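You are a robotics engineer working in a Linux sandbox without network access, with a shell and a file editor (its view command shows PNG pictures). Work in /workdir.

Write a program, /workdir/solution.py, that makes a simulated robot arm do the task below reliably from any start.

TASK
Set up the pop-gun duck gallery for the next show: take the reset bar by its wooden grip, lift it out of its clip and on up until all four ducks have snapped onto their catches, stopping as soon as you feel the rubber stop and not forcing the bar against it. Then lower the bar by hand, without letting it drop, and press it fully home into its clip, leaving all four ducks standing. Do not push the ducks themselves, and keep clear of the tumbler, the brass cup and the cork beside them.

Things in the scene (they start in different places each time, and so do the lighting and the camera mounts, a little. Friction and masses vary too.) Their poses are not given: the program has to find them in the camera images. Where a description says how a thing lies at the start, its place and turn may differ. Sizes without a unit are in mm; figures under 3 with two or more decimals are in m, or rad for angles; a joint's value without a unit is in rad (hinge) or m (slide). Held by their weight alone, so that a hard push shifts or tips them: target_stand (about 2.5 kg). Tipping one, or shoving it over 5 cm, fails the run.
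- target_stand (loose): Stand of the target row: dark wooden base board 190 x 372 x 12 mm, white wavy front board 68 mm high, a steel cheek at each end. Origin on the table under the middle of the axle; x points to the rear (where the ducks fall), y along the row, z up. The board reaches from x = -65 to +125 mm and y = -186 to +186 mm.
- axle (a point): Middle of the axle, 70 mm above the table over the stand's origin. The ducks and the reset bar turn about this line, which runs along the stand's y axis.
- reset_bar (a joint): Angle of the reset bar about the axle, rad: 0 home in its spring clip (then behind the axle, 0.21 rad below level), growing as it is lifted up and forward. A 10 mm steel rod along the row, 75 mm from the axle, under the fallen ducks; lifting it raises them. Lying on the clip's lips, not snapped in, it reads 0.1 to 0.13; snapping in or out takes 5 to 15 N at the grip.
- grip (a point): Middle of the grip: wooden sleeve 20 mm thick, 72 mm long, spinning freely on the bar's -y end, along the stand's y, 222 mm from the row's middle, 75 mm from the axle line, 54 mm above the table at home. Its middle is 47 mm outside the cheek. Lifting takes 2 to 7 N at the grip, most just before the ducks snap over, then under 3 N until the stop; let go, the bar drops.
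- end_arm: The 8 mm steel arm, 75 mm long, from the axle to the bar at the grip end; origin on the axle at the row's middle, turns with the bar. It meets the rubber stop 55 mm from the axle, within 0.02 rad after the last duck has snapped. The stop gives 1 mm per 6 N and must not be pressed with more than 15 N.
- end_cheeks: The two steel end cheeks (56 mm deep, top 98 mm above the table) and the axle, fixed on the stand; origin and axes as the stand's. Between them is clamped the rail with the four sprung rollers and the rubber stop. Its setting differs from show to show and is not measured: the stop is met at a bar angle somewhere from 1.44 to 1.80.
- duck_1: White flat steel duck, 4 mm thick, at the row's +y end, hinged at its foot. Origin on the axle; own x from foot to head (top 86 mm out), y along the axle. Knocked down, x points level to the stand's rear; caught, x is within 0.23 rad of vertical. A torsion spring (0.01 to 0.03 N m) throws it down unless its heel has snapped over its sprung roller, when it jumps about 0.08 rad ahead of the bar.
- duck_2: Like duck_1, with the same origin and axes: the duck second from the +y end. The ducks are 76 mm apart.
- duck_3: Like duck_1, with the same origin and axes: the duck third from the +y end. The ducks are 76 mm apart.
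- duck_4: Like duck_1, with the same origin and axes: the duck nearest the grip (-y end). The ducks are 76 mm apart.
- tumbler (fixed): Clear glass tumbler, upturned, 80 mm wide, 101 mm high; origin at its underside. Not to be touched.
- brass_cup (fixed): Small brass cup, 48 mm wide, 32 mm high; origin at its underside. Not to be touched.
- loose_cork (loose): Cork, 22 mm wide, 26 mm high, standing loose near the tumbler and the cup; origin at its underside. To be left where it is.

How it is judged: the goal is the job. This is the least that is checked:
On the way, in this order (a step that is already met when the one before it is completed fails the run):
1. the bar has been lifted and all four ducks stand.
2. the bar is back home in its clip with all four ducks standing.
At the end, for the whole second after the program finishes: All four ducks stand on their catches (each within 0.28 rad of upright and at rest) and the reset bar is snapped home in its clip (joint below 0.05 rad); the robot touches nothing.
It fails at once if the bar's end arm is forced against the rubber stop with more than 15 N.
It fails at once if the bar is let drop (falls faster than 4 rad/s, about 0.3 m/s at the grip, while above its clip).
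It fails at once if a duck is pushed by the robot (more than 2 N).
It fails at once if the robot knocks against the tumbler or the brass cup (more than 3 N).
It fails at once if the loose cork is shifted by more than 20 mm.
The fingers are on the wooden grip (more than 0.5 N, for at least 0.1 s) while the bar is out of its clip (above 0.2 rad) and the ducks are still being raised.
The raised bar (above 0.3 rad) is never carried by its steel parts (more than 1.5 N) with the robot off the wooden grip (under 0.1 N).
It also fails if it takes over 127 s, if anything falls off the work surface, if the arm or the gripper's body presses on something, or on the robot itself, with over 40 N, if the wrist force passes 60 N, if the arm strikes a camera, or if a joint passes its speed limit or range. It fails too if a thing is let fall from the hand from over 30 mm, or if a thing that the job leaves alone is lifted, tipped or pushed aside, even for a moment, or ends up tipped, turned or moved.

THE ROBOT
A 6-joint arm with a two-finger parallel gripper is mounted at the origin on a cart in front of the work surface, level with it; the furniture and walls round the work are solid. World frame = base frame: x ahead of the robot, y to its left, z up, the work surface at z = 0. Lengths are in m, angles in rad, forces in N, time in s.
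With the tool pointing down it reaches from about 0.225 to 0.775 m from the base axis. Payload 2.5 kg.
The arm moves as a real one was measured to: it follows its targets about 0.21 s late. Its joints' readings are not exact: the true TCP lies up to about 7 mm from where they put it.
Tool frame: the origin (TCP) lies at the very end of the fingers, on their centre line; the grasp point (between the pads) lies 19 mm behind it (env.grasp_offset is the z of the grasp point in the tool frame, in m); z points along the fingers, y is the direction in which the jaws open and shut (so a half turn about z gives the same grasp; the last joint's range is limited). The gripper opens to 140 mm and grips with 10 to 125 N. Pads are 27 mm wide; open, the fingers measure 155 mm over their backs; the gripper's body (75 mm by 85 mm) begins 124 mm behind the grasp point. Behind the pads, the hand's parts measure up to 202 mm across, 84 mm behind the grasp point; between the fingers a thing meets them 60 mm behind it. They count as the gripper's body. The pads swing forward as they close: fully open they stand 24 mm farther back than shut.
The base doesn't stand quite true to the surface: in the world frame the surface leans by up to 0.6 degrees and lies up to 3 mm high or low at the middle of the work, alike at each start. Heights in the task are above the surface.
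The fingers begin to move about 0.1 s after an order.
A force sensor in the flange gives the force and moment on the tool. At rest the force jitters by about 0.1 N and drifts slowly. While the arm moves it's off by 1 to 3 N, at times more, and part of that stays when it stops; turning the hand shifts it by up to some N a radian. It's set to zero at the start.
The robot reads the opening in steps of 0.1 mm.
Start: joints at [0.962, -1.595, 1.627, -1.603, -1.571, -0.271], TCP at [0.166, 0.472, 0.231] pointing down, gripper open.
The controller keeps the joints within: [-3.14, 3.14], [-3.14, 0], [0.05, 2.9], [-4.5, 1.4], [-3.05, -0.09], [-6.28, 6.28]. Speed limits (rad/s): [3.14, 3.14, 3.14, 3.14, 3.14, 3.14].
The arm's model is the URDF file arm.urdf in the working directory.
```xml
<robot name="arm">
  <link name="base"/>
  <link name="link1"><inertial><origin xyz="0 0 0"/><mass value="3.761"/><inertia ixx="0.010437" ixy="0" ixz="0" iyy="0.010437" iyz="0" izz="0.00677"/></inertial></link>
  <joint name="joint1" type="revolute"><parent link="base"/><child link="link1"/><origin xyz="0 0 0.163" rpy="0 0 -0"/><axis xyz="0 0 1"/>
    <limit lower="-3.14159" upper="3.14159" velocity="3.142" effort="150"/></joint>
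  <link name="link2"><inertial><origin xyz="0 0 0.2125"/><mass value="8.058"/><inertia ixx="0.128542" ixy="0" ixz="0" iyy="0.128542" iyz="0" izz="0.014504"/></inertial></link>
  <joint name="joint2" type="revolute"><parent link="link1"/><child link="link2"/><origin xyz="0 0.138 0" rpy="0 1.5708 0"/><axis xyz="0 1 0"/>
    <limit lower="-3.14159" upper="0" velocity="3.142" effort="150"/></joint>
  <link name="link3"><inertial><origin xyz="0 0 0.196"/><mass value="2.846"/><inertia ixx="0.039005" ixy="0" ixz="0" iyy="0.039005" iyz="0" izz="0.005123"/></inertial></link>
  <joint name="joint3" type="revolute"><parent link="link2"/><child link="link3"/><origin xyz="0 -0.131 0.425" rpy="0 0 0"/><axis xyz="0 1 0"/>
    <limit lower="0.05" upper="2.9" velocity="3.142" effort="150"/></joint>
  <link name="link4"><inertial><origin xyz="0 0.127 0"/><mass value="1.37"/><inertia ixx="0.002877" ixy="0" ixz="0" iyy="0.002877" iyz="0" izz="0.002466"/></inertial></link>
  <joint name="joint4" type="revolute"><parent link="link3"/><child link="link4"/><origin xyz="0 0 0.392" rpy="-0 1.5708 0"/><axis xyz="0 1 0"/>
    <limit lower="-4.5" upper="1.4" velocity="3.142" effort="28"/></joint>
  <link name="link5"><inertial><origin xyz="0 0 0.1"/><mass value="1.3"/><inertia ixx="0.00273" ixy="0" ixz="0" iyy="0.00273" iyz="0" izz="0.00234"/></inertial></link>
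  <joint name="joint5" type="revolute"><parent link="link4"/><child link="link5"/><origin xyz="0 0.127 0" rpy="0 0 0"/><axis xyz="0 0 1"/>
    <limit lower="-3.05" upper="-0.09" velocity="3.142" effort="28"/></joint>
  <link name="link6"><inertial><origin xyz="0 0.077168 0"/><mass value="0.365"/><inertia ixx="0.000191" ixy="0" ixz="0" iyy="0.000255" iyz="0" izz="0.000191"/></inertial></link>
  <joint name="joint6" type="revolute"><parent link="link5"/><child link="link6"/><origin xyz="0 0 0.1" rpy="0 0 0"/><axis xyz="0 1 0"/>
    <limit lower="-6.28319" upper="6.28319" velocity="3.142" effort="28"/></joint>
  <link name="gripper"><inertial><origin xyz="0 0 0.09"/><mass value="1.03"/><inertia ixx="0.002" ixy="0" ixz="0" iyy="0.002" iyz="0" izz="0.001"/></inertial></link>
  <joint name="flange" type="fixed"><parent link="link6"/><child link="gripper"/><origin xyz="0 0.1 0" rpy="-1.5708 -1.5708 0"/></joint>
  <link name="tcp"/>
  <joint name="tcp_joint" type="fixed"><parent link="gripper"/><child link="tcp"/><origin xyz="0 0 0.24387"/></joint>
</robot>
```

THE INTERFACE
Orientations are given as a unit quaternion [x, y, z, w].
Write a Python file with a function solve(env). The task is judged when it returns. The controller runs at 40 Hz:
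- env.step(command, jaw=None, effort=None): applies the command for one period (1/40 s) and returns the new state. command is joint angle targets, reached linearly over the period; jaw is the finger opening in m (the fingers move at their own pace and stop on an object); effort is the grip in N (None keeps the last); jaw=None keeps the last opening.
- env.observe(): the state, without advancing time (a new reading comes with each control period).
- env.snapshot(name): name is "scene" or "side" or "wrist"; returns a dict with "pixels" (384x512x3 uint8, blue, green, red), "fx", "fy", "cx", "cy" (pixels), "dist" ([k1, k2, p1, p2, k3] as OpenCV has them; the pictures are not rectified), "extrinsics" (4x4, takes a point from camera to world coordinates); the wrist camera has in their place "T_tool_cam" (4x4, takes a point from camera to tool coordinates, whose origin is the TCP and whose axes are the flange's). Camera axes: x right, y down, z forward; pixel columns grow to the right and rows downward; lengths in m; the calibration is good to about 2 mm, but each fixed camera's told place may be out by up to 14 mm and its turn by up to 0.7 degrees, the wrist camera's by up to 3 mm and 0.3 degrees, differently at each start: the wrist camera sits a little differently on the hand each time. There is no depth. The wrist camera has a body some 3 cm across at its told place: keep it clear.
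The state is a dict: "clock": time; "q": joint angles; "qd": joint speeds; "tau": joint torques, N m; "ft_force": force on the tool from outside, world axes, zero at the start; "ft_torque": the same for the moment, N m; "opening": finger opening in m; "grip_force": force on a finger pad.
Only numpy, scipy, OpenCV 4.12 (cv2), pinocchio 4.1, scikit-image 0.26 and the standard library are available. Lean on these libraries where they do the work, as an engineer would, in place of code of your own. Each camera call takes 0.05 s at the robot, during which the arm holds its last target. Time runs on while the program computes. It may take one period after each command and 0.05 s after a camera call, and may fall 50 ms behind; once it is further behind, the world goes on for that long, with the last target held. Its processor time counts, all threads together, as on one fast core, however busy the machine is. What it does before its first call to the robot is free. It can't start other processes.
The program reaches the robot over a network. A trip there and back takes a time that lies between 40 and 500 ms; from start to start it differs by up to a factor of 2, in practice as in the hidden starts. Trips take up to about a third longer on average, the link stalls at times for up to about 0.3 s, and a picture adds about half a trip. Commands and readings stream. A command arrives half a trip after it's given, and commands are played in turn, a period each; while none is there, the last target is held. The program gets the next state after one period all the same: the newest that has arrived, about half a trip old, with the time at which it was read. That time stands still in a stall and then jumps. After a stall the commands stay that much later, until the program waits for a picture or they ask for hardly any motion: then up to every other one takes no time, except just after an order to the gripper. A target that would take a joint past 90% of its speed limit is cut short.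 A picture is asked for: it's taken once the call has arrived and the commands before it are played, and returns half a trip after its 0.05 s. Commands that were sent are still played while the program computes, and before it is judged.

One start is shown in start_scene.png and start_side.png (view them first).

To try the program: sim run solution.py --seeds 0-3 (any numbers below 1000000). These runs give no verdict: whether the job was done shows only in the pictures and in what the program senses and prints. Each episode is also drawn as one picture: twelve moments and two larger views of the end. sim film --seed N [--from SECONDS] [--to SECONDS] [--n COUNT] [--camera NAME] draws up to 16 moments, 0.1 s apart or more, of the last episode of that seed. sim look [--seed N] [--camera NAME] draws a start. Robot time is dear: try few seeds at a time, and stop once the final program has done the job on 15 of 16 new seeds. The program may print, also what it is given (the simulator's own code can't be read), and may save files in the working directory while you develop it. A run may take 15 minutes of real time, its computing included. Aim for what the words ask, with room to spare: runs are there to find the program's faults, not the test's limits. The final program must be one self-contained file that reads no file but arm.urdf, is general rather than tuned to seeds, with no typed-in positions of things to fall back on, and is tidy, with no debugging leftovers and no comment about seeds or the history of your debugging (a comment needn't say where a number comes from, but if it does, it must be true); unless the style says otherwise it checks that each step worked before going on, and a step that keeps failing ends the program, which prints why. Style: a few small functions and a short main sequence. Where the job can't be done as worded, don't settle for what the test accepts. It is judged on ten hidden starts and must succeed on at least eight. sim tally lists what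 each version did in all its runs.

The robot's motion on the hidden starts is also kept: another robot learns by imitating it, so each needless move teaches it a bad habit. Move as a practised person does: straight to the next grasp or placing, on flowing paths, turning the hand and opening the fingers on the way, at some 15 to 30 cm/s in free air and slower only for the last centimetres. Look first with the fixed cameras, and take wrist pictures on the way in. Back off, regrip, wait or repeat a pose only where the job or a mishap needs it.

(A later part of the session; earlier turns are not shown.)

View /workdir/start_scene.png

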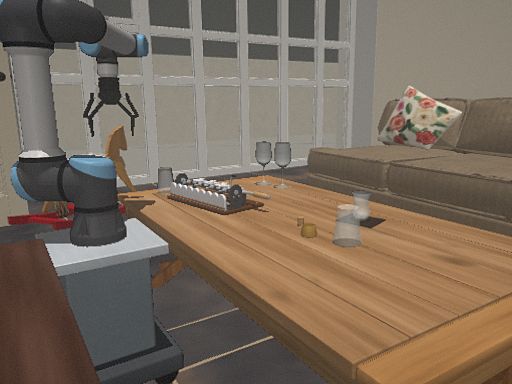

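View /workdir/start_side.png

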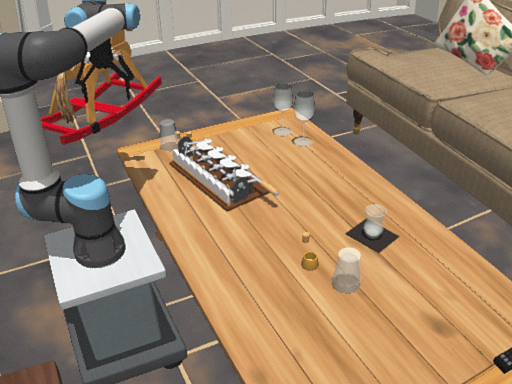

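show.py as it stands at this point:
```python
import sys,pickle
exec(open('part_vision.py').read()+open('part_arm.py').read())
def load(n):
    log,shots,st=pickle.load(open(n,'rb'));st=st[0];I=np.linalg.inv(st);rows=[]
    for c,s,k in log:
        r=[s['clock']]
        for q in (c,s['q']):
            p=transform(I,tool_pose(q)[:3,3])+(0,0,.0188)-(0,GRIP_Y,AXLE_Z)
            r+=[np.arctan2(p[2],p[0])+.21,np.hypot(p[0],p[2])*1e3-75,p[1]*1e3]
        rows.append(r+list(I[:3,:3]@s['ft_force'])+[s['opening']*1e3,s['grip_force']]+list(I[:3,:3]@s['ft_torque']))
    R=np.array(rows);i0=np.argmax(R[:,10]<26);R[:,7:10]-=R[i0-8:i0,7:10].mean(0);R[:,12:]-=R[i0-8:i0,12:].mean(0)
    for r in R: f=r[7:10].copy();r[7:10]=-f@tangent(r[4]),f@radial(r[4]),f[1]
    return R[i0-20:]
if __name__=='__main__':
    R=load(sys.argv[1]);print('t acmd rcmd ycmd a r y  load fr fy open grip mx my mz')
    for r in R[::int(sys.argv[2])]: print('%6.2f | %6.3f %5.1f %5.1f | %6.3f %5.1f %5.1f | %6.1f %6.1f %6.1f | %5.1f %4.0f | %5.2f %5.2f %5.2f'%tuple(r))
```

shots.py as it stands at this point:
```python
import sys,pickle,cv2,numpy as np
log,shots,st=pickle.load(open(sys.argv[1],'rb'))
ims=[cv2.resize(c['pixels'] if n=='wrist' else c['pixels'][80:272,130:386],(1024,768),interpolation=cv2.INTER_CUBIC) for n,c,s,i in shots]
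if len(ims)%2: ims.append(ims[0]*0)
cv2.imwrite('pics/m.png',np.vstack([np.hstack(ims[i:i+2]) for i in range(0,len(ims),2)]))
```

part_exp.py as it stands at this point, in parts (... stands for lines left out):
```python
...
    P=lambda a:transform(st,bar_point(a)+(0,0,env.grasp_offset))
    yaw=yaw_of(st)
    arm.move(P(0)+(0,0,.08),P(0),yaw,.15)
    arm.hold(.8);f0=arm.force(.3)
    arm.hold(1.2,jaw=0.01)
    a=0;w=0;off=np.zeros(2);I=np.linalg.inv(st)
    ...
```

```bash
cd /workdir; python3 - <<'E'
s=open('part_exp.py').read()
i=s.index("    arm.hold(.8)")
s=s[:i]+'''    arm.hold(.8);f0=arm.force(.3);m0=arm.state['ft_torque']
    arm.hold(.3,jaw=0.0);arm.hold(.7,effort=110)
    for k in range(36): arm.step(P(0),yaw+.008*min(1,k/5))
    Kz=-(arm.state['ft_torque']-m0)[2]
    for k in range(36): arm.step(P(0),yaw+.008-.016*min(1,k/5))
    Kz=(Kz+(arm.state['ft_torque']-m0)[2])/.016;print('Kz',Kz);Kz=max(Kz,25)
    a=0;w=0;off=np.zeros(3);I=np.linalg.inv(st)
    def go(a):
        p=transform(I,tool_pose(arm.state['q'])[:3,3])-(0,GRIP_Y,AXLE_Z+env.grasp_offset)
        am=np.arctan2(p[2],p[0])+.21;f=st[:3,:3].T@(arm.force(.05)-f0);m=st[:3,:3].T@(arm.state['ft_torque']-m0)
        want=np.interp(am-.21,[-.2,.2,.8,1.1,1.3,1.45],[0,-1,-3,-2,2,8])
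        off[0]+=.1e-3*PERIOD*(f@radial(am)-want);off[1]+=.05e-3*PERIOD*f[1]
        off[2]+=(-m[1]/.31*.222*25/(25+f[2])/Kz-off[2])*PERIOD/.2
        arm.step(transform(st,bar_point(a,GRIP_Y+off[1],.075+off[0])+(0,0,env.grasp_offset)),yaw+off[2])
    while a<stop+.05:
        vv=.02 if a<.15 else .05 if a<stop-.4 else .004
        w+=np.clip(vv-w,-.003,.003);a+=w*PERIOD/.075;go(a)
        f=st[:3,:3].T@(arm.force(.1)-f0)
        if np.linalg.norm(f)>30 or (a>1.3 and -f@tangent(a)>9):print('force',a,f);break
    arm.hold(.6);w=0
    env.snapshot('wrist');env.snapshot('side')
    while a>-.005:
        vv=.015 if a<.3 else .06
        w+=np.clip(vv-w,-.003,.003);a-=w*PERIOD/.075;go(a)
    arm.hold(.6);arm.hold(.5,jaw=.05)
    arm.move(P(0)+(0,0,.05),P(0)+(0,0,.11),yaw,.15);arm.hold(.1)
    env.snapshot('wrist');env.snapshot('side')
'''
open('part_exp.py','w').write(s)
E
cat part_vision.py part_arm.py part_exp.py logwrap.py > exp.py; sim run exp.py --seeds 0; python3 show.py data/run_70136597.pkl 3 | head -235;  python3 shots.py data/run_70136597.pkl;cp data/run_70136597.pkl data/exp3.pkl
```

View /workdir/pics/m.png

```text
seed 0: ran (28.21 s, 0.07 s of it while the program computed)
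  peaks (forces smoothed over 0.04 s; joint_speed as a share of its limit): {'wrist_N': 9.06, 'joint_speed': 0.26}
  printed:
    (np.float64(1.7499999999999925), np.float32(4.166399), np.float32(5.0207367))
    Kz 31.268496560458395
    LOG data/run_70136597.pkl
seed 0 drawn, picture: /workdir/pics/film_12_0.png
1 run
t acmd rcmd ycmd a r y  load fr fy open grip mx my mz
  6.70 |  0.000  -0.0   0.0 |  0.000  -0.0   0.0 |   -0.0    0.0   -0.1 |  50.0    0 | -0.00 -0.01 -0.00
  6.78 |  0.000  -0.0   0.0 | -0.000   0.0  -0.0 |   -0.1   -0.1    0.1 |  50.0    0 |  0.00  0.01 -0.00
  6.87 |  0.000  -0.0   0.0 | -0.000   0.0   0.0 |    0.1   -0.1   -0.1 |  50.0    0 |  0.01  0.00  0.01
  6.95 |  0.000  -0.0   0.0 | -0.000   0.0   0.0 |   -0.2   -0.1    0.0 |  50.0    0 | -0.00  0.00  0.00
  7.00 |  0.000  -0.0   0.0 | -0.000  -0.0   0.0 |   -0.0   -0.0    0.2 |  50.0    0 |  0.00 -0.00  0.01
  7.10 |  0.000  -0.0   0.0 | -0.000   0.0  -0.0 |   -0.0   -0.0    0.1 |  50.0    0 | -0.00  0.00  0.01
  7.17 |  0.000  -0.0   0.0 | -0.000   0.0  -0.0 |   -0.1    0.0   -0.0 |  36.0    0 |  0.01  0.00 -0.00
  7.25 |  0.000  -0.0   0.0 | -0.000  -0.1  -0.0 |   -3.3   -2.6    0.6 |  18.4   27 |  0.31  0.75  0.00
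  7.33 |  0.000  -0.0   0.0 |  0.004  -0.1  -0.0 |   -7.4   -7.1    2.4 |  14.5  111 |  0.78  1.71  0.01
  7.39 |  0.000  -0.0   0.0 |  0.005  -0.0  -0.0 |   -4.9   -3.9    1.0 |  14.5  110 |  0.40  0.90  0.01
  7.47 |  0.000  -0.0   0.0 |  0.006  -0.0  -0.0 |   -4.6   -3.7    1.0 |  14.5  110 |  0.40  0.89  0.01
  7.53 |  0.000  -0.0   0.0 |  0.005  -0.0  -0.0 |   -4.7   -3.8    1.0 |  14.5  110 |  0.40  0.90  0.02
  7.62 |  0.000  -0.0   0.0 |  0.006  -0.0  -0.0 |   -4.9   -3.9    1.1 |  14.5  110 |  0.40  0.90  0.01
  7.70 | -0.000   0.0  -0.0 |  0.005  -0.0  -0.0 |   -4.8   -3.9    0.9 |  14.5  110 |  0.40  0.89  0.01
  7.76 | -0.000  -0.0  -0.0 |  0.006  -0.0  -0.0 |   -4.6   -3.7    1.1 |  14.5  110 |  0.40  0.89  0.01
  7.84 | -0.000  -0.0  -0.0 |  0.005  -0.0  -0.0 |   -4.8   -3.7    1.0 |  14.5  110 |  0.40  0.90  0.02
  7.92 | -0.000  -0.0  -0.0 |  0.005  -0.0  -0.0 |   -4.8   -3.8    1.1 |  14.5  110 |  0.41  0.90  0.01
  7.99 | -0.000  -0.0  -0.0 |  0.006  -0.0  -0.0 |   -4.7   -3.8    0.9 |  14.5  110 |  0.40  0.90  0.02
  8.07 | -0.000  -0.0  -0.0 |  0.006  -0.0  -0.0 |   -4.8   -3.6    1.3 |  14.5  110 |  0.40  0.89  0.00
  8.15 | -0.000  -0.0  -0.0 |  0.005  -0.1  -0.0 |   -4.9   -3.9    1.3 |  14.5  111 |  0.42  0.89 -0.10
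  8.22 | -0.000  -0.0  -0.0 |  0.005  -0.0  -0.0 |   -5.2   -4.1    1.0 |  14.5  111 |  0.44  0.89 -0.20
  8.28 | -0.000  -0.0  -0.0 |  0.006  -0.0  -0.0 |   -5.0   -4.0    1.1 |  14.5  111 |  0.44  0.90 -0.22
  8.38 | -0.000  -0.0  -0.0 |  0.005  -0.0  -0.0 |   -4.9   -4.1    1.0 |  14.5  111 |  0.44  0.90 -0.24
  8.44 | -0.000  -0.0  -0.0 |  0.006  -0.0   0.0 |   -5.2   -4.4    1.1 |  14.5  111 |  0.44  0.91 -0.24
  8.53 | -0.000  -0.0  -0.0 |  0.005  -0.0  -0.0 |   -5.2   -4.5    1.0 |  14.5  111 |  0.43  0.90 -0.24
  8.59 | -0.000  -0.0  -0.0 |  0.005  -0.0  -0.0 |   -5.2   -4.3    1.0 |  14.5  111 |  0.44  0.90 -0.23
  8.68 | -0.000  -0.0   0.0 |  0.005  -0.0  -0.0 |   -5.1   -4.3    0.9 |  14.5  111 |  0.45  0.90 -0.23
  8.73 | -0.000  -0.0   0.0 |  0.005  -0.0  -0.0 |   -5.3   -4.1    1.0 |  14.5  111 |  0.44  0.90 -0.24
  8.82 | -0.000  -0.0   0.0 |  0.005  -0.1  -0.0 |   -5.0   -4.4    1.1 |  14.5  111 |  0.45  0.90 -0.24
  8.89 | -0.000  -0.0   0.0 |  0.005  -0.0  -0.0 |   -5.3   -4.4    1.0 |  14.5  111 |  0.44  0.90 -0.24
  8.97 | -0.000  -0.0   0.0 |  0.005  -0.0  -0.0 |   -5.3   -4.4    0.9 |  14.5  111 |  0.44  0.91 -0.23
  9.04 | -0.000  -0.0   0.0 |  0.005  -0.0  -0.0 |   -5.1   -4.7    0.7 |  14.5  111 |  0.41  0.94 -0.03
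  9.12 | -0.000  -0.0   0.0 |  0.005  -0.1  -0.0 |   -5.3   -4.8    0.7 |  14.5  111 |  0.36  0.97  0.19
  9.18 | -0.000  -0.0   0.0 |  0.005  -0.1  -0.0 |   -5.2   -4.8    0.6 |  14.5  111 |  0.35  0.97  0.24
  9.25 | -0.000  -0.0   0.0 |  0.005  -0.1  -0.0 |   -5.3   -4.8    0.6 |  14.5  111 |  0.34  0.98  0.26
  9.34 | -0.000  -0.0   0.0 |  0.005  -0.1  -0.0 |   -5.3   -4.6    0.7 |  14.5  111 |  0.34  0.97  0.26
  9.41 | -0.000  -0.0   0.0 |  0.005  -0.1  -0.0 |   -5.4   -4.7    0.7 |  14.5  111 |  0.33  0.97  0.27
  9.45 |  0.011  -0.1   0.0 |  0.005  -0.1  -0.0 |   -5.2   -4.6    0.6 |  14.5  111 |  0.35  0.99  0.28
  9.57 |  0.035  -0.1   0.0 |  0.005  -0.1  -0.0 |   -5.5   -4.7    0.6 |  14.5  111 |  0.35  0.97  0.27
  9.64 |  0.061  -0.1   0.0 |  0.005  -0.1  -0.0 |   -5.3   -4.5    0.5 |  14.5  111 |  0.34  0.97  0.26
  9.72 |  0.081  -0.1   0.0 |  0.005  -0.1  -0.0 |   -5.2   -4.8    0.6 |  14.5  111 |  0.35  0.98  0.26
  9.78 |  0.101  -0.2   0.0 |  0.005  -0.1  -0.0 |   -5.2   -4.7    0.5 |  14.5  111 |  0.34  0.98  0.27
  9.88 |  0.121  -0.2   0.0 |  0.006  -0.1  -0.0 |   -4.7   -4.4    0.5 |  14.5  111 |  0.30  0.89  0.20
  9.93 |  0.141  -0.2   0.0 |  0.007  -0.1   0.0 |   -1.3   -3.1   -0.3 |  14.5  110 |  0.10  0.59  0.17
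 10.02 |  0.161  -0.2   0.0 |  0.012  -0.3   0.0 |    6.9    0.8   -2.1 |  14.5  109 | -0.50 -0.27  0.29
 10.09 |  0.181  -0.2  -0.0 |  0.024  -0.4   0.1 |    7.2    1.2   -1.6 |  14.5  109 | -0.55 -0.13  0.34
 10.17 |  0.219  -0.2   0.0 |  0.043  -0.5   0.1 |    6.4    1.1   -1.0 |  14.5  109 | -0.47 -0.09  0.39
 10.24 |  0.266  -0.1  -0.0 |  0.065  -0.5   0.0 |    4.9    0.2   -1.2 |  14.5  110 | -0.38  0.02  0.44
 10.32 |  0.322  -0.1  -0.0 |  0.090  -0.5   0.0 |    3.3   -0.2   -1.1 |  14.5  110 | -0.28  0.14  0.46
 10.38 |  0.376  -0.0  -0.0 |  0.106  -0.5   0.0 |    2.8   -1.1   -0.8 |  14.5  110 | -0.21  0.23  0.44
 10.45 |  0.426  -0.1  -0.0 |  0.126  -0.5   0.0 |    4.1   -0.8   -0.0 |  14.5  110 | -0.20  0.21  0.32
 10.55 |  0.476  -0.0  -0.0 |  0.152  -0.5   0.0 |    5.4    0.1   -0.8 |  14.5  109 | -0.31 -0.12  0.13
 10.62 |  0.526  -0.0  -0.0 |  0.175  -0.5   0.1 |    5.5    0.6   -1.3 |  14.5  109 | -0.34 -0.26  0.05
 10.67 |  0.576  -0.0  -0.0 |  0.197  -0.5   0.1 |    5.2    1.3   -1.6 |  14.5  109 | -0.34 -0.30  0.03
 10.77 |  0.626  -0.0  -0.0 |  0.253  -0.6   0.0 |    5.4   -0.5   -1.1 |  14.5  109 | -0.33 -0.25  0.01
 10.84 |  0.676  -0.0  -0.0 |  0.300  -0.6  -0.0 |    5.4   -0.3   -1.3 |  14.5  109 | -0.40 -0.21  0.03
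 10.93 |  0.726  -0.0  -0.0 |  0.354  -0.6  -0.0 |    6.5   -0.8   -1.6 |  14.5  109 | -0.42 -0.23  0.08
 10.97 |  0.776  -0.0  -0.0 |  0.381  -0.6  -0.0 |    6.3   -0.1   -1.1 |  14.5  109 | -0.41 -0.26  0.06
 11.07 |  0.826  -0.0  -0.0 |  0.448  -0.6  -0.0 |    6.1   -1.1   -1.3 |  14.5  109 | -0.38 -0.24 -0.03
 11.13 |  0.876  -0.0  -0.0 |  0.492  -0.6  -0.0 |    5.5   -1.7   -1.7 |  14.5  109 | -0.36 -0.23 -0.10
 11.22 |  0.926  -0.0  -0.0 |  0.548  -0.6  -0.0 |    6.5   -2.7   -0.8 |  14.5  109 | -0.33 -0.26 -0.16
 11.30 |  0.976  -0.0  -0.1 |  0.604  -0.6  -0.0 |    5.1   -2.5   -1.2 |  14.5  109 | -0.30 -0.26 -0.18
 11.38 |  1.026  -0.0  -0.1 |  0.654  -0.7  -0.0 |    5.2   -2.2   -1.3 |  14.5  109 | -0.28 -0.28 -0.20
 11.45 |  1.076  -0.0  -0.1 |  0.704  -0.7  -0.0 |    6.0   -2.4   -1.1 |  14.5  109 | -0.27 -0.30 -0.21
 11.52 |  1.126  -0.1  -0.1 |  0.749  -0.7  -0.0 |    5.5   -2.5   -0.8 |  14.5  109 | -0.25 -0.31 -0.23
 11.59 |  1.176  -0.1  -0.1 |  0.799  -0.7  -0.0 |    4.7   -2.2   -0.2 |  14.5  109 | -0.21 -0.32 -0.23
 11.67 |  1.226  -0.1  -0.1 |  0.849  -0.7  -0.0 |    4.9   -2.8   -1.1 |  14.5  109 | -0.20 -0.34 -0.23
 11.73 |  1.276  -0.1  -0.1 |  0.894  -0.7  -0.0 |    5.4   -2.1   -1.3 |  14.5  109 | -0.20 -0.38 -0.23
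 11.82 |  1.326  -0.1  -0.1 |  0.950  -0.7   0.0 |    5.1   -3.1   -0.7 |  14.5  109 | -0.15 -0.39 -0.25
 11.90 |  1.376  -0.1  -0.1 |  1.006  -0.7  -0.0 |    5.6   -2.5   -0.9 |  14.5  109 | -0.15 -0.43 -0.25
 11.96 |  1.426  -0.1  -0.1 |  1.045  -0.7   0.0 |    5.6   -3.0   -0.5 |  14.5  109 | -0.11 -0.44 -0.28
 12.04 |  1.458  -0.1  -0.1 |  1.101  -0.7   0.0 |    4.4   -4.0   -0.6 |  14.5  109 | -0.11 -0.43 -0.28
 12.12 |  1.481  -0.2  -0.1 |  1.151  -0.7   0.0 |    4.4   -3.1   -0.3 |  14.5  109 | -0.07 -0.45 -0.29
 12.20 |  1.495  -0.2  -0.1 |  1.207  -0.8   0.1 |    3.9   -4.1   -0.0 |  14.5  109 | -0.02 -0.37 -0.30
 12.27 |  1.500  -0.3  -0.1 |  1.252  -0.8   0.1 |    3.0   -5.3    0.5 |  14.5  109 |  0.02 -0.36 -0.32
 12.33 |  1.496  -0.3  -0.1 |  1.296  -0.8   0.1 |    3.2   -3.7    0.7 |  14.5  109 |  0.03 -0.39 -0.33
 12.42 |  1.499  -0.3  -0.1 |  1.352  -0.8   0.1 |    2.7   -5.7    0.4 |  14.5  109 |  0.02 -0.38 -0.34
 12.49 |  1.503  -0.4  -0.1 |  1.396  -0.8   0.1 |    3.8   -4.2    0.6 |  14.5  109 |  0.06 -0.41 -0.36
 12.57 |  1.507  -0.4  -0.1 |  1.433  -0.8   0.1 |    3.2   -4.9    0.9 |  14.5  109 |  0.08 -0.39 -0.37
 12.64 |  1.511  -0.5  -0.1 |  1.459  -0.7   0.0 |    2.6   -4.2    0.4 |  14.5  110 |  0.02 -0.44 -0.38
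 12.72 |  1.515  -0.5  -0.1 |  1.478  -0.7   0.0 |    2.9   -4.7    0.3 |  14.5  110 |  0.03 -0.47 -0.35
 12.78 |  1.519  -0.6  -0.1 |  1.487  -0.7   0.1 |    3.2   -4.0    0.6 |  14.5  110 |  0.03 -0.55 -0.36
 12.87 |  1.523  -0.6  -0.1 |  1.492  -0.7   0.0 |    3.5   -3.8    0.2 |  14.5  110 |  0.02 -0.64 -0.36
 12.92 |  1.527  -0.6  -0.1 |  1.495  -0.7   0.1 |    3.5   -3.8   -0.1 |  14.5  110 |  0.00 -0.67 -0.35
 13.02 |  1.531  -0.7  -0.1 |  1.500  -0.7   0.0 |    4.3   -3.4   -0.2 |  14.5  110 | -0.01 -0.78 -0.35
 13.08 |  1.535  -0.7  -0.1 |  1.503  -0.7   0.0 |    4.3   -2.8    0.0 |  14.5  110 |  0.02 -0.85 -0.37
 13.16 |  1.539  -0.7  -0.1 |  1.506  -0.7   0.0 |    4.3   -2.9   -0.1 |  14.5  110 |  0.01 -0.94 -0.38
 13.25 |  1.543  -0.8  -0.1 |  1.511  -0.7   0.0 |    4.1   -3.0   -0.2 |  14.5  110 |  0.02 -0.99 -0.39
 13.32 |  1.547  -0.8  -0.1 |  1.514  -0.7   0.0 |    4.0   -2.8   -0.7 |  14.5  110 |  0.02 -1.01 -0.42
 13.40 |  1.551  -0.9  -0.1 |  1.518  -0.7   0.0 |    3.5   -2.7   -0.1 |  14.5  110 |  0.04 -1.06 -0.46
 13.47 |  1.555  -0.9  -0.1 |  1.522  -0.8   0.0 |    3.4   -2.7    0.1 |  14.5  110 |  0.06 -1.12 -0.51
 13.54 |  1.559  -0.9  -0.1 |  1.525  -0.7   0.0 |    3.6   -2.4    0.6 |  14.5  110 |  0.09 -1.20 -0.55
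 13.62 |  1.563  -1.0  -0.1 |  1.529  -0.8   0.0 |    4.2   -2.4    0.2 |  14.5  110 |  0.08 -1.27 -0.59
 13.70 |  1.567  -1.0  -0.1 |  1.533  -0.8   0.0 |    4.4   -2.2   -0.1 |  14.5  110 |  0.10 -1.30 -0.63
 13.78 |  1.571  -1.0  -0.1 |  1.536  -0.8   0.0 |    4.7   -1.9    0.1 |  14.5  110 |  0.12 -1.37 -0.69
 13.84 |  1.575  -1.1  -0.1 |  1.540  -0.8   0.0 |    4.7   -1.8    0.1 |  14.5  110 |  0.15 -1.41 -0.72
 13.92 |  1.579  -1.1  -0.1 |  1.543  -0.8   0.0 |    4.4   -1.5    0.5 |  14.5  110 |  0.16 -1.46 -0.75
 14.00 |  1.583  -1.2  -0.1 |  1.547  -0.8   0.0 |    4.7   -1.0    1.0 |  14.5  110 |  0.19 -1.52 -0.78
 14.06 |  1.587  -1.2  -0.1 |  1.550  -0.8   0.0 |    4.6   -1.0    1.2 |  14.5  110 |  0.20 -1.56 -0.82
 14.14 |  1.591  -1.2  -0.1 |  1.554  -0.8   0.0 |    4.9   -1.1    1.1 |  14.6  110 |  0.23 -1.60 -0.85
 14.21 |  1.595  -1.3  -0.1 |  1.558  -0.8   0.0 |    4.8   -0.4    0.9 |  14.6  110 |  0.23 -1.61 -0.89
 14.29 |  1.599  -1.3  -0.0 |  1.562  -0.8   0.0 |    4.8   -0.4    1.1 |  14.6  110 |  0.25 -1.65 -0.92
 14.38 |  1.603  -1.3  -0.0 |  1.566  -0.8   0.0 |    4.8    0.1    0.8 |  14.6  110 |  0.27 -1.68 -0.95
 14.45 |  1.607  -1.3  -0.0 |  1.570  -0.8   0.0 |    4.8    0.1    0.5 |  14.6  110 |  0.26 -1.72 -0.97
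 14.52 |  1.611  -1.4  -0.0 |  1.573  -0.8   0.0 |    4.7    0.5    0.7 |  14.6  111 |  0.28 -1.69 -1.00
 14.60 |  1.615  -1.4  -0.0 |  1.578  -0.8   0.0 |    4.7    0.6    0.7 |  14.6  111 |  0.29 -1.67 -1.04
 14.68 |  1.619  -1.4  -0.0 |  1.581  -0.9   0.0 |    4.9    0.4    0.8 |  14.6  111 |  0.32 -1.65 -1.05
 14.74 |  1.623  -1.5  -0.0 |  1.585  -0.9   0.0 |    4.6    0.5    0.7 |  14.6  111 |  0.33 -1.64 -1.05
 14.82 |  1.627  -1.5  -0.0 |  1.589  -0.9   0.0 |    4.5    1.1    0.8 |  14.6  111 |  0.35 -1.61 -1.07
 14.88 |  1.631  -1.5  -0.0 |  1.592  -0.9   0.0 |    4.6    1.4    0.6 |  14.6  111 |  0.36 -1.60 -1.07
 14.96 |  1.635  -1.6  -0.0 |  1.596  -0.9   0.0 |    4.4    1.7    1.1 |  14.6  111 |  0.38 -1.56 -1.10
 15.05 |  1.639  -1.6  -0.0 |  1.601  -0.9   0.0 |    4.1    2.4    0.7 |  14.6  111 |  0.39 -1.52 -1.09
 15.11 |  1.643  -1.6  -0.0 |  1.604  -0.9   0.0 |    3.9    2.4    1.0 |  14.6  111 |  0.40 -1.49 -1.08
 15.20 |  1.647  -1.6  -0.0 |  1.609  -0.9   0.0 |    3.4    3.0    0.6 |  14.6  111 |  0.42 -1.45 -1.06
 15.25 |  1.651  -1.7  -0.0 |  1.612  -0.9   0.0 |    3.5    3.3    1.0 |  14.6  111 |  0.43 -1.43 -1.06
 15.32 |  1.655  -1.7  -0.0 |  1.615  -0.9   0.0 |    3.5    3.4    0.6 |  14.6  111 |  0.44 -1.41 -1.03
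 15.42 |  1.659  -1.7  -0.0 |  1.621  -0.9   0.0 |    2.8    3.4    0.7 |  14.6  111 |  0.45 -1.36 -0.99
 15.49 |  1.663  -1.7   0.0 |  1.624  -1.0   0.0 |    2.8    3.6    0.8 |  14.6  111 |  0.45 -1.31 -0.95
 15.57 |  1.667  -1.7   0.0 |  1.629  -0.9   0.0 |    2.9    4.1    0.3 |  14.6  111 |  0.45 -1.29 -0.90
 15.64 |  1.671  -1.8   0.0 |  1.632  -1.0   0.0 |    3.7    4.0    0.7 |  14.6  111 |  0.47 -1.27 -0.87
 15.71 |  1.675  -1.8   0.0 |  1.636  -1.0   0.0 |    3.9    4.7    1.4 |  14.6  111 |  0.48 -1.25 -0.84
 15.78 |  1.679  -1.8   0.0 |  1.640  -1.0   0.0 |    3.7    4.4    1.4 |  14.6  111 |  0.50 -1.21 -0.82
 15.88 |  1.683  -1.8   0.0 |  1.645  -1.0   0.0 |    2.8    4.9    1.5 |  14.6  111 |  0.52 -1.14 -0.79
 15.92 |  1.687  -1.8   0.0 |  1.647  -1.0   0.0 |    2.7    4.7    1.7 |  14.6  111 |  0.52 -1.11 -0.77
 16.00 |  1.691  -1.9   0.0 |  1.651  -1.0   0.0 |    2.6    5.3    2.0 |  14.6  111 |  0.54 -1.06 -0.74
 16.09 |  1.695  -1.9   0.0 |  1.656  -1.0   0.0 |    2.4    5.6    2.1 |  14.6  111 |  0.56 -1.00 -0.72
 16.16 |  1.699  -1.9   0.1 |  1.660  -1.0   0.0 |    2.2    5.5    2.1 |  14.6  111 |  0.55 -0.97 -0.70
 16.24 |  1.703  -1.9   0.1 |  1.664  -1.0   0.0 |    2.0    6.3    1.8 |  14.6  111 |  0.55 -0.91 -0.67
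 16.32 |  1.707  -1.9   0.1 |  1.668  -1.0   0.0 |    1.4    6.5    1.9 |  14.6  111 |  0.57 -0.86 -0.64
 16.38 |  1.711  -1.9   0.1 |  1.672  -1.0   0.0 |    1.1    6.7    1.7 |  14.6  111 |  0.56 -0.80 -0.63
 16.40 |  1.715  -1.9   0.1 |  1.673  -1.0   0.0 |    1.0    6.6    1.5 |  14.6  111 |  0.56 -0.79 -0.61
 16.54 |  1.719  -1.9   0.1 |  1.680  -1.0   0.0 |    1.7    6.9    1.8 |  14.6  111 |  0.56 -0.74 -0.57
 16.62 |  1.723  -2.0   0.1 |  1.684  -1.0   0.0 |    1.4    7.2    1.7 |  14.6  111 |  0.55 -0.69 -0.55
 16.68 |  1.727  -2.0   0.1 |  1.688  -1.0   0.0 |    1.0    6.9    2.1 |  14.6  111 |  0.57 -0.64 -0.52
 16.76 |  1.731  -2.0   0.1 |  1.691  -1.0   0.0 |    1.0    7.0    2.2 |  14.6  111 |  0.56 -0.60 -0.50
 16.84 |  1.735  -2.0   0.1 |  1.695  -1.0   0.0 |    1.5    7.2    1.9 |  14.6  111 |  0.56 -0.58 -0.47
 16.89 |  1.739  -2.0   0.1 |  1.698  -1.0   0.0 |    1.5    7.5    1.4 |  14.6  111 |  0.53 -0.56 -0.44
 16.99 |  1.743  -2.0   0.1 |  1.702  -1.0   0.0 |    1.2    7.7    1.0 |  14.6  111 |  0.52 -0.51 -0.41
 17.07 |  1.747  -2.0   0.1 |  1.707  -1.0   0.0 |    1.1    8.4    1.7 |  14.6  111 |  0.53 -0.46 -0.39
 17.15 |  1.751  -2.0   0.1 |  1.711  -1.1   0.0 |    0.6    8.4    1.3 |  14.6  111 |  0.53 -0.42 -0.36
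 17.19 |  1.755  -2.0   0.1 |  1.713  -1.0   0.0 |    0.9    8.4    1.4 |  14.6  111 |  0.52 -0.41 -0.35
 17.28 |  1.759  -2.0   0.2 |  1.718  -1.0   0.0 |    0.9    8.4    1.3 |  14.6  111 |  0.50 -0.38 -0.32
 17.36 |  1.763  -2.0   0.2 |  1.722  -1.1   0.0 |    0.4    8.3    0.8 |  14.6  111 |  0.49 -0.33 -0.30
 17.44 |  1.767  -2.0   0.2 |  1.726  -1.0   0.0 |    0.4    8.3    0.3 |  14.6  111 |  0.47 -0.29 -0.27
 17.52 |  1.771  -1.9   0.2 |  1.731  -1.1   0.0 |    0.1    8.1    0.4 |  14.6  111 |  0.45 -0.27 -0.24
 17.60 |  1.775  -2.0   0.2 |  1.735  -1.1   0.0 |   -0.1    7.5    0.3 |  14.6  111 |  0.45 -0.23 -0.23
 17.68 |  1.779  -2.0   0.2 |  1.739  -1.1   0.0 |   -0.3    7.6    0.4 |  14.6  111 |  0.44 -0.21 -0.21
 17.73 |  1.783  -2.0   0.2 |  1.742  -1.1   0.0 |   -0.3    7.7    0.9 |  14.6  111 |  0.46 -0.18 -0.19
 17.81 |  1.787  -2.0   0.2 |  1.746  -1.1   0.0 |   -0.3    8.1    1.2 |  14.6  111 |  0.46 -0.18 -0.18
 17.90 |  1.791  -2.0   0.2 |  1.751  -1.0   0.0 |    0.2    7.9    1.4 |  14.6  111 |  0.44 -0.28 -0.17
 17.95 |  1.795  -2.0   0.2 |  1.753  -1.0   0.0 |    0.6    8.1    1.3 |  14.6  111 |  0.43 -0.36 -0.16
 18.04 |  1.799  -2.0   0.2 |  1.758  -1.1   0.0 |    1.7    8.3    1.0 |  14.6  111 |  0.42 -0.51 -0.14
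 18.12 |  1.803  -1.9   0.2 |  1.761  -1.0   0.0 |    2.2    8.2    1.2 |  14.6  111 |  0.40 -0.62 -0.13
 18.19 |  1.800  -2.0   0.2 |  1.764  -1.0   0.0 |    2.2    7.9    0.8 |  14.6  111 |  0.39 -0.76 -0.11
 18.26 |  1.800  -2.0   0.2 |  1.767  -1.0   0.0 |    2.6    7.8    0.7 |  14.6  111 |  0.36 -0.90 -0.10
 18.33 |  1.800  -2.0   0.2 |  1.770  -1.0   0.0 |    3.6    7.3    0.1 |  14.6  111 |  0.31 -1.07 -0.09
 18.43 |  1.800  -2.0   0.2 |  1.774  -1.0   0.1 |    3.9    7.6    0.2 |  14.6  111 |  0.29 -1.27 -0.09
 18.49 |  1.800  -2.0   0.2 |  1.777  -1.0   0.1 |    4.7    7.5    0.2 |  14.6  111 |  0.27 -1.43 -0.11
 18.57 |  1.800  -2.0   0.2 |  1.781  -1.0   0.0 |    5.1    7.5    0.3 |  14.6  111 |  0.26 -1.59 -0.17
 18.64 |  1.800  -2.0   0.2 |  1.784  -1.0   0.0 |    4.4    7.3    0.4 |  14.6  111 |  0.26 -1.50 -0.28
 18.72 |  1.800  -2.0   0.2 |  1.786  -1.0   0.0 |    4.8    6.9    0.4 |  14.6  111 |  0.27 -1.59 -0.29
 19.93 |  1.795  -2.0   0.2 |  1.786  -1.0   0.1 |    4.9    6.6    0.7 |  14.6  111 |  0.28 -1.61 -0.29
 20.00 |  1.774  -2.0   0.2 |  1.786  -1.0   0.1 |    5.0    6.9    0.5 |  14.6  111 |  0.27 -1.61 -0.28
 20.07 |  1.744  -2.0   0.2 |  1.786  -1.0   0.0 |    5.1    6.8    0.4 |  14.6  111 |  0.27 -1.60 -0.30
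 20.16 |  1.705  -1.9   0.2 |  1.786  -1.0   0.1 |    5.2    6.8    0.6 |  14.6  111 |  0.28 -1.60 -0.29
 20.22 |  1.657  -1.9   0.2 |  1.786  -1.0   0.1 |    5.0    7.0    0.5 |  14.6  111 |  0.27 -1.61 -0.28
 20.30 |  1.600  -1.9   0.2 |  1.786  -1.0   0.1 |    4.9    7.1    0.6 |  14.6  111 |  0.28 -1.59 -0.30
 20.36 |  1.534  -1.8   0.2 |  1.784  -1.0   0.1 |    4.2    6.9    0.5 |  14.6  111 |  0.33 -1.46 -0.39
 20.45 |  1.470  -1.8   0.2 |  1.775  -1.0   0.1 |    3.0    7.5    1.1 |  14.6  111 |  0.48 -0.95 -0.53
 20.52 |  1.410  -1.8   0.3 |  1.761  -1.1   0.1 |    0.6    8.5    1.3 |  14.6  111 |  0.57 -0.33 -0.61
 20.58 |  1.350  -1.8   0.3 |  1.740  -1.1   0.1 |    0.0    8.8    2.1 |  14.6  111 |  0.64 -0.13 -0.68
 20.68 |  1.290  -1.8   0.3 |  1.697  -1.1   0.1 |   -0.3    7.5    1.5 |  14.6  111 |  0.58 -0.24 -0.74
 20.76 |  1.230  -1.8   0.3 |  1.646  -1.2   0.1 |   -1.2    7.6    1.4 |  14.6  111 |  0.52 -0.35 -0.77
 20.82 |  1.170  -1.8   0.3 |  1.606  -1.2   0.1 |   -1.4    6.6    0.9 |  14.6  111 |  0.43 -0.42 -0.77
 20.88 |  1.110  -1.7   0.3 |  1.556  -1.2   0.1 |   -0.9    5.6    0.8 |  14.6  111 |  0.37 -0.56 -0.73
 20.97 |  1.050  -1.7   0.3 |  1.493  -1.2   0.1 |    0.1    5.5    0.3 |  14.6  111 |  0.23 -0.73 -0.58
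 21.05 |  0.990  -1.6   0.3 |  1.432  -1.2   0.1 |   -0.7    4.6   -0.1 |  14.6  111 |  0.10 -0.77 -0.42
 21.12 |  0.930  -1.6   0.3 |  1.376  -1.2   0.1 |    0.0    4.7    0.3 |  14.6  111 |  0.04 -0.86 -0.33
 21.19 |  0.870  -1.6   0.3 |  1.325  -1.2   0.1 |    0.2    5.2   -0.2 |  14.6  110 | -0.03 -0.95 -0.26
 21.28 |  0.810  -1.5   0.3 |  1.253  -1.2   0.1 |    0.5    4.1    1.0 |  14.6  110 | -0.08 -1.05 -0.24
 21.35 |  0.750  -1.5   0.3 |  1.201  -1.2   0.0 |    0.2    4.6   -1.0 |  14.6  110 | -0.17 -1.10 -0.23
 21.40 |  0.690  -1.4   0.3 |  1.161  -1.3   0.1 |    1.3    4.2   -0.2 |  14.6  110 | -0.19 -1.16 -0.26
 21.50 |  0.630  -1.4   0.3 |  1.082  -1.3   0.0 |    1.6    3.2   -0.6 |  14.6  110 | -0.24 -1.22 -0.33
 21.57 |  0.570  -1.3   0.3 |  1.022  -1.3   0.0 |    1.8    3.3   -0.7 |  14.6  110 | -0.28 -1.27 -0.40
 21.66 |  0.510  -1.3   0.2 |  0.956  -1.2   0.0 |    1.8    2.6   -0.2 |  14.5  110 | -0.29 -1.27 -0.46
 21.73 |  0.450  -1.2   0.2 |  0.904  -1.2   0.0 |    1.2    3.3   -1.1 |  14.5  110 | -0.33 -1.27 -0.49
 21.79 |  0.390  -1.2   0.2 |  0.850  -1.2   0.0 |    1.3    3.7   -0.2 |  14.6  110 | -0.34 -1.35 -0.53
 21.88 |  0.330  -1.1   0.2 |  0.777  -1.1   0.0 |    0.9    3.7   -1.7 |  14.5  110 | -0.40 -1.35 -0.58
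 21.95 |  0.270  -1.1   0.2 |  0.724  -1.1  -0.0 |    1.8    2.8   -1.0 |  14.5  110 | -0.40 -1.36 -0.63
 22.03 |  0.210  -1.1   0.2 |  0.658  -1.1  -0.0 |    1.1    3.1   -0.9 |  14.5  110 | -0.41 -1.36 -0.68
 22.10 |  0.168  -1.1   0.2 |  0.604  -1.1  -0.0 |    1.4    3.1   -1.9 |  14.5  110 | -0.45 -1.38 -0.71
 22.17 |  0.135  -1.1   0.2 |  0.551  -1.1  -0.0 |    2.0    3.0   -1.7 |  14.5  110 | -0.47 -1.40 -0.74
 22.24 |  0.111  -1.1   0.2 |  0.491  -1.1  -0.0 |    1.5    2.7   -1.2 |  14.5  110 | -0.47 -1.39 -0.77
 22.32 |  0.096  -1.2   0.2 |  0.425  -1.1  -0.0 |    2.7    3.8   -1.5 |  14.5  110 | -0.50 -1.43 -0.80
 22.40 |  0.090  -1.1   0.2 |  0.365  -1.0  -0.0 |    2.0    3.2   -0.9 |  14.5  110 | -0.47 -1.42 -0.82
 22.47 |  0.075  -1.1   0.2 |  0.312  -1.0  -0.0 |    2.5    3.3   -1.4 |  14.5  110 | -0.52 -1.46 -0.83
 22.55 |  0.060  -1.1   0.2 |  0.250  -1.0  -0.0 |    3.3    3.9   -2.3 |  14.5  110 | -0.56 -1.52 -0.84
 22.62 |  0.045  -1.0   0.2 |  0.202  -1.0  -0.0 |    3.1    3.8   -2.2 |  14.5  110 | -0.56 -1.52 -0.88
 22.71 |  0.030  -1.0   0.2 |  0.160  -1.0  -0.0 |    3.1    5.0   -2.1 |  14.5  110 | -0.59 -1.52 -0.89
 22.77 |  0.015  -1.0   0.2 |  0.136  -0.9  -0.1 |   -0.2    3.3   -1.4 |  14.5  110 | -0.39 -1.11 -0.91
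 22.85 |  0.000  -1.0   0.2 |  0.118  -0.9  -0.1 |   -1.6    2.1   -0.5 |  14.5  111 | -0.34 -0.81 -0.93
 22.93 | -0.015  -1.0   0.2 |  0.102  -0.9  -0.1 |   -0.8    2.2   -1.1 |  14.5  110 | -0.42 -0.86 -0.95
 22.99 | -0.030  -0.9   0.1 |  0.088  -0.9  -0.1 |    0.0    2.3   -1.9 |  14.5  110 | -0.50 -0.93 -0.97
 23.07 | -0.010  -1.0   0.2 |  0.070  -0.9  -0.1 |    1.0    2.8   -3.0 |  14.5  110 | -0.58 -1.04 -0.99
 23.14 | -0.010  -1.0   0.2 |  0.055  -0.9  -0.1 |    2.6    3.5   -2.2 |  14.5  110 | -0.61 -1.11 -1.02
 23.23 | -0.010  -1.0   0.2 |  0.035  -0.9  -0.1 |    3.3    3.2   -1.7 |  14.5  110 | -0.65 -1.15 -1.01
 23.30 | -0.010  -1.0   0.2 |  0.021  -0.9  -0.1 |    4.1    4.0   -1.9 |  14.5  110 | -0.72 -1.20 -0.89
 23.38 | -0.010  -1.0   0.2 |  0.005  -0.8  -0.1 |   -0.6    2.4   -1.5 |  14.6  111 | -0.53 -1.02 -0.76
 23.43 | -0.010  -1.0   0.2 |  0.002  -0.7  -0.1 |   -7.4   -1.8    0.1 |  14.6  111 |  0.05 -0.01 -0.71
 23.51 | -0.010  -1.0   0.2 |  0.002  -0.7  -0.2 |   -8.2   -2.8    0.5 |  14.6  111 |  0.14  0.19 -0.68
 23.58 | -0.010  -1.0   0.2 |  0.002  -0.7  -0.1 |   -7.8   -2.6    0.4 |  14.6  111 |  0.14  0.18 -0.67
 23.65 | -0.010  -1.0   0.2 |  0.002  -0.7  -0.2 |   -7.9   -2.8    0.0 |  14.6  111 |  0.13  0.19 -0.67
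 23.76 | -0.010  -1.0   0.2 |  0.002  -0.7  -0.2 |   -7.8   -2.6    0.2 |  14.6  111 |  0.13  0.19 -0.66
 23.82 | -0.010  -1.0   0.2 |  0.002  -0.7  -0.1 |   -8.0   -2.6    0.3 |  14.6  111 |  0.13  0.19 -0.67
 23.88 | -0.010  -1.0   0.2 |  0.002  -0.7  -0.1 |   -7.7   -2.7    0.3 |  14.6  111 |  0.12  0.18 -0.67
 23.98 | -0.010  -1.0   0.2 |  0.002  -0.7  -0.1 |   -7.7   -2.8    0.1 |  14.6  111 |  0.12  0.19 -0.67
 24.05 | -0.010  -1.0   0.2 |  0.002  -0.7  -0.2 |   -7.7   -2.6    0.2 |  14.6  111 |  0.12  0.18 -0.66
 24.06 | -0.010  -1.0   0.2 |  0.002  -0.7  -0.1 |   -3.3   -1.1   -0.4 |  15.7   88 | -0.05 -0.06 -0.68
 24.06 | -0.004  -1.1   0.2 |  0.002  -0.7  -0.1 |   -3.3   -1.1   -0.4 |  15.7   88 | -0.05 -0.06 -0.68
 24.06 |  0.029  -1.5   0.1 |  0.002  -0.7  -0.1 |   -3.3   -1.1   -0.4 |  15.7   88 | -0.05 -0.06 -0.68
 24.35 |  0.108  -2.2   0.1 | -0.010  -1.0   0.1 |   -0.6   -0.1   -0.3 |  50.0    0 | -0.02  0.01 -0.00
 24.42 |  0.236  -2.5   0.1 | -0.010  -1.0   0.2 |   -0.7   -0.3   -0.3 |  50.0    0 |  0.00  0.00  0.01
 24.50 |  0.394  -1.1   0.2 | -0.010  -1.0   0.2 |   -0.7   -0.3   -0.5 |  50.0    0 | -0.01  0.01  0.00
 24.57 |  0.550   2.2   0.2 | -0.010  -1.0   0.2 |   -0.7   -0.3   -0.3 |  50.0    0 | -0.01  0.01  0.01
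 24.65 |  0.683   6.8   0.2 | -0.010  -1.0   0.2 |   -0.8   -0.5   -0.3 |  50.0    0 | -0.01  0.02 -0.00
 24.73 |  0.796  12.5   0.2 | -0.010  -1.0   0.2 |   -0.7   -0.6   -0.4 |  50.0    0 | -0.01  0.02  0.00
 24.80 |  0.893  19.1   0.1 | -0.007  -1.1   0.2 |   -0.5   -0.4    0.3 |  50.0    0 | -0.01  0.02  0.01
 24.88 |  0.977  26.5   0.1 |  0.012  -1.4   0.2 |    0.5   -0.8   -0.1 |  50.0    0 | -0.00  0.04  0.01
 24.96 |  1.047  34.2   0.1 |  0.058  -2.0   0.2 |    1.4   -0.5   -0.0 |  50.0    0 |  0.00  0.02  0.01
 25.02 |  1.096  40.7   0.1 |  0.130  -2.5   0.2 |    1.9   -0.1   -0.7 |  50.0    0 | -0.02  0.01  0.01
 25.10 |  1.123  44.8   0.1 |  0.245  -2.5   0.2 |    1.3   -1.1    0.1 |  50.0    0 |  0.01  0.02  0.00
 25.16 |  1.132  46.3   0.0 |  0.351  -1.6   0.1 |    0.3   -0.9   -0.7 |  50.0    0 |  0.00  0.02 -0.00
 25.25 |  1.129  45.8   0.0 |  0.522   1.6   0.0 |    0.1    0.2   -1.7 |  50.0    0 | -0.01  0.01  0.01
 25.32 |  1.123  45.0   0.0 |  0.638   5.3   0.0 |   -0.2   -0.9    0.0 |  50.0    0 |  0.01  0.02 -0.00
```

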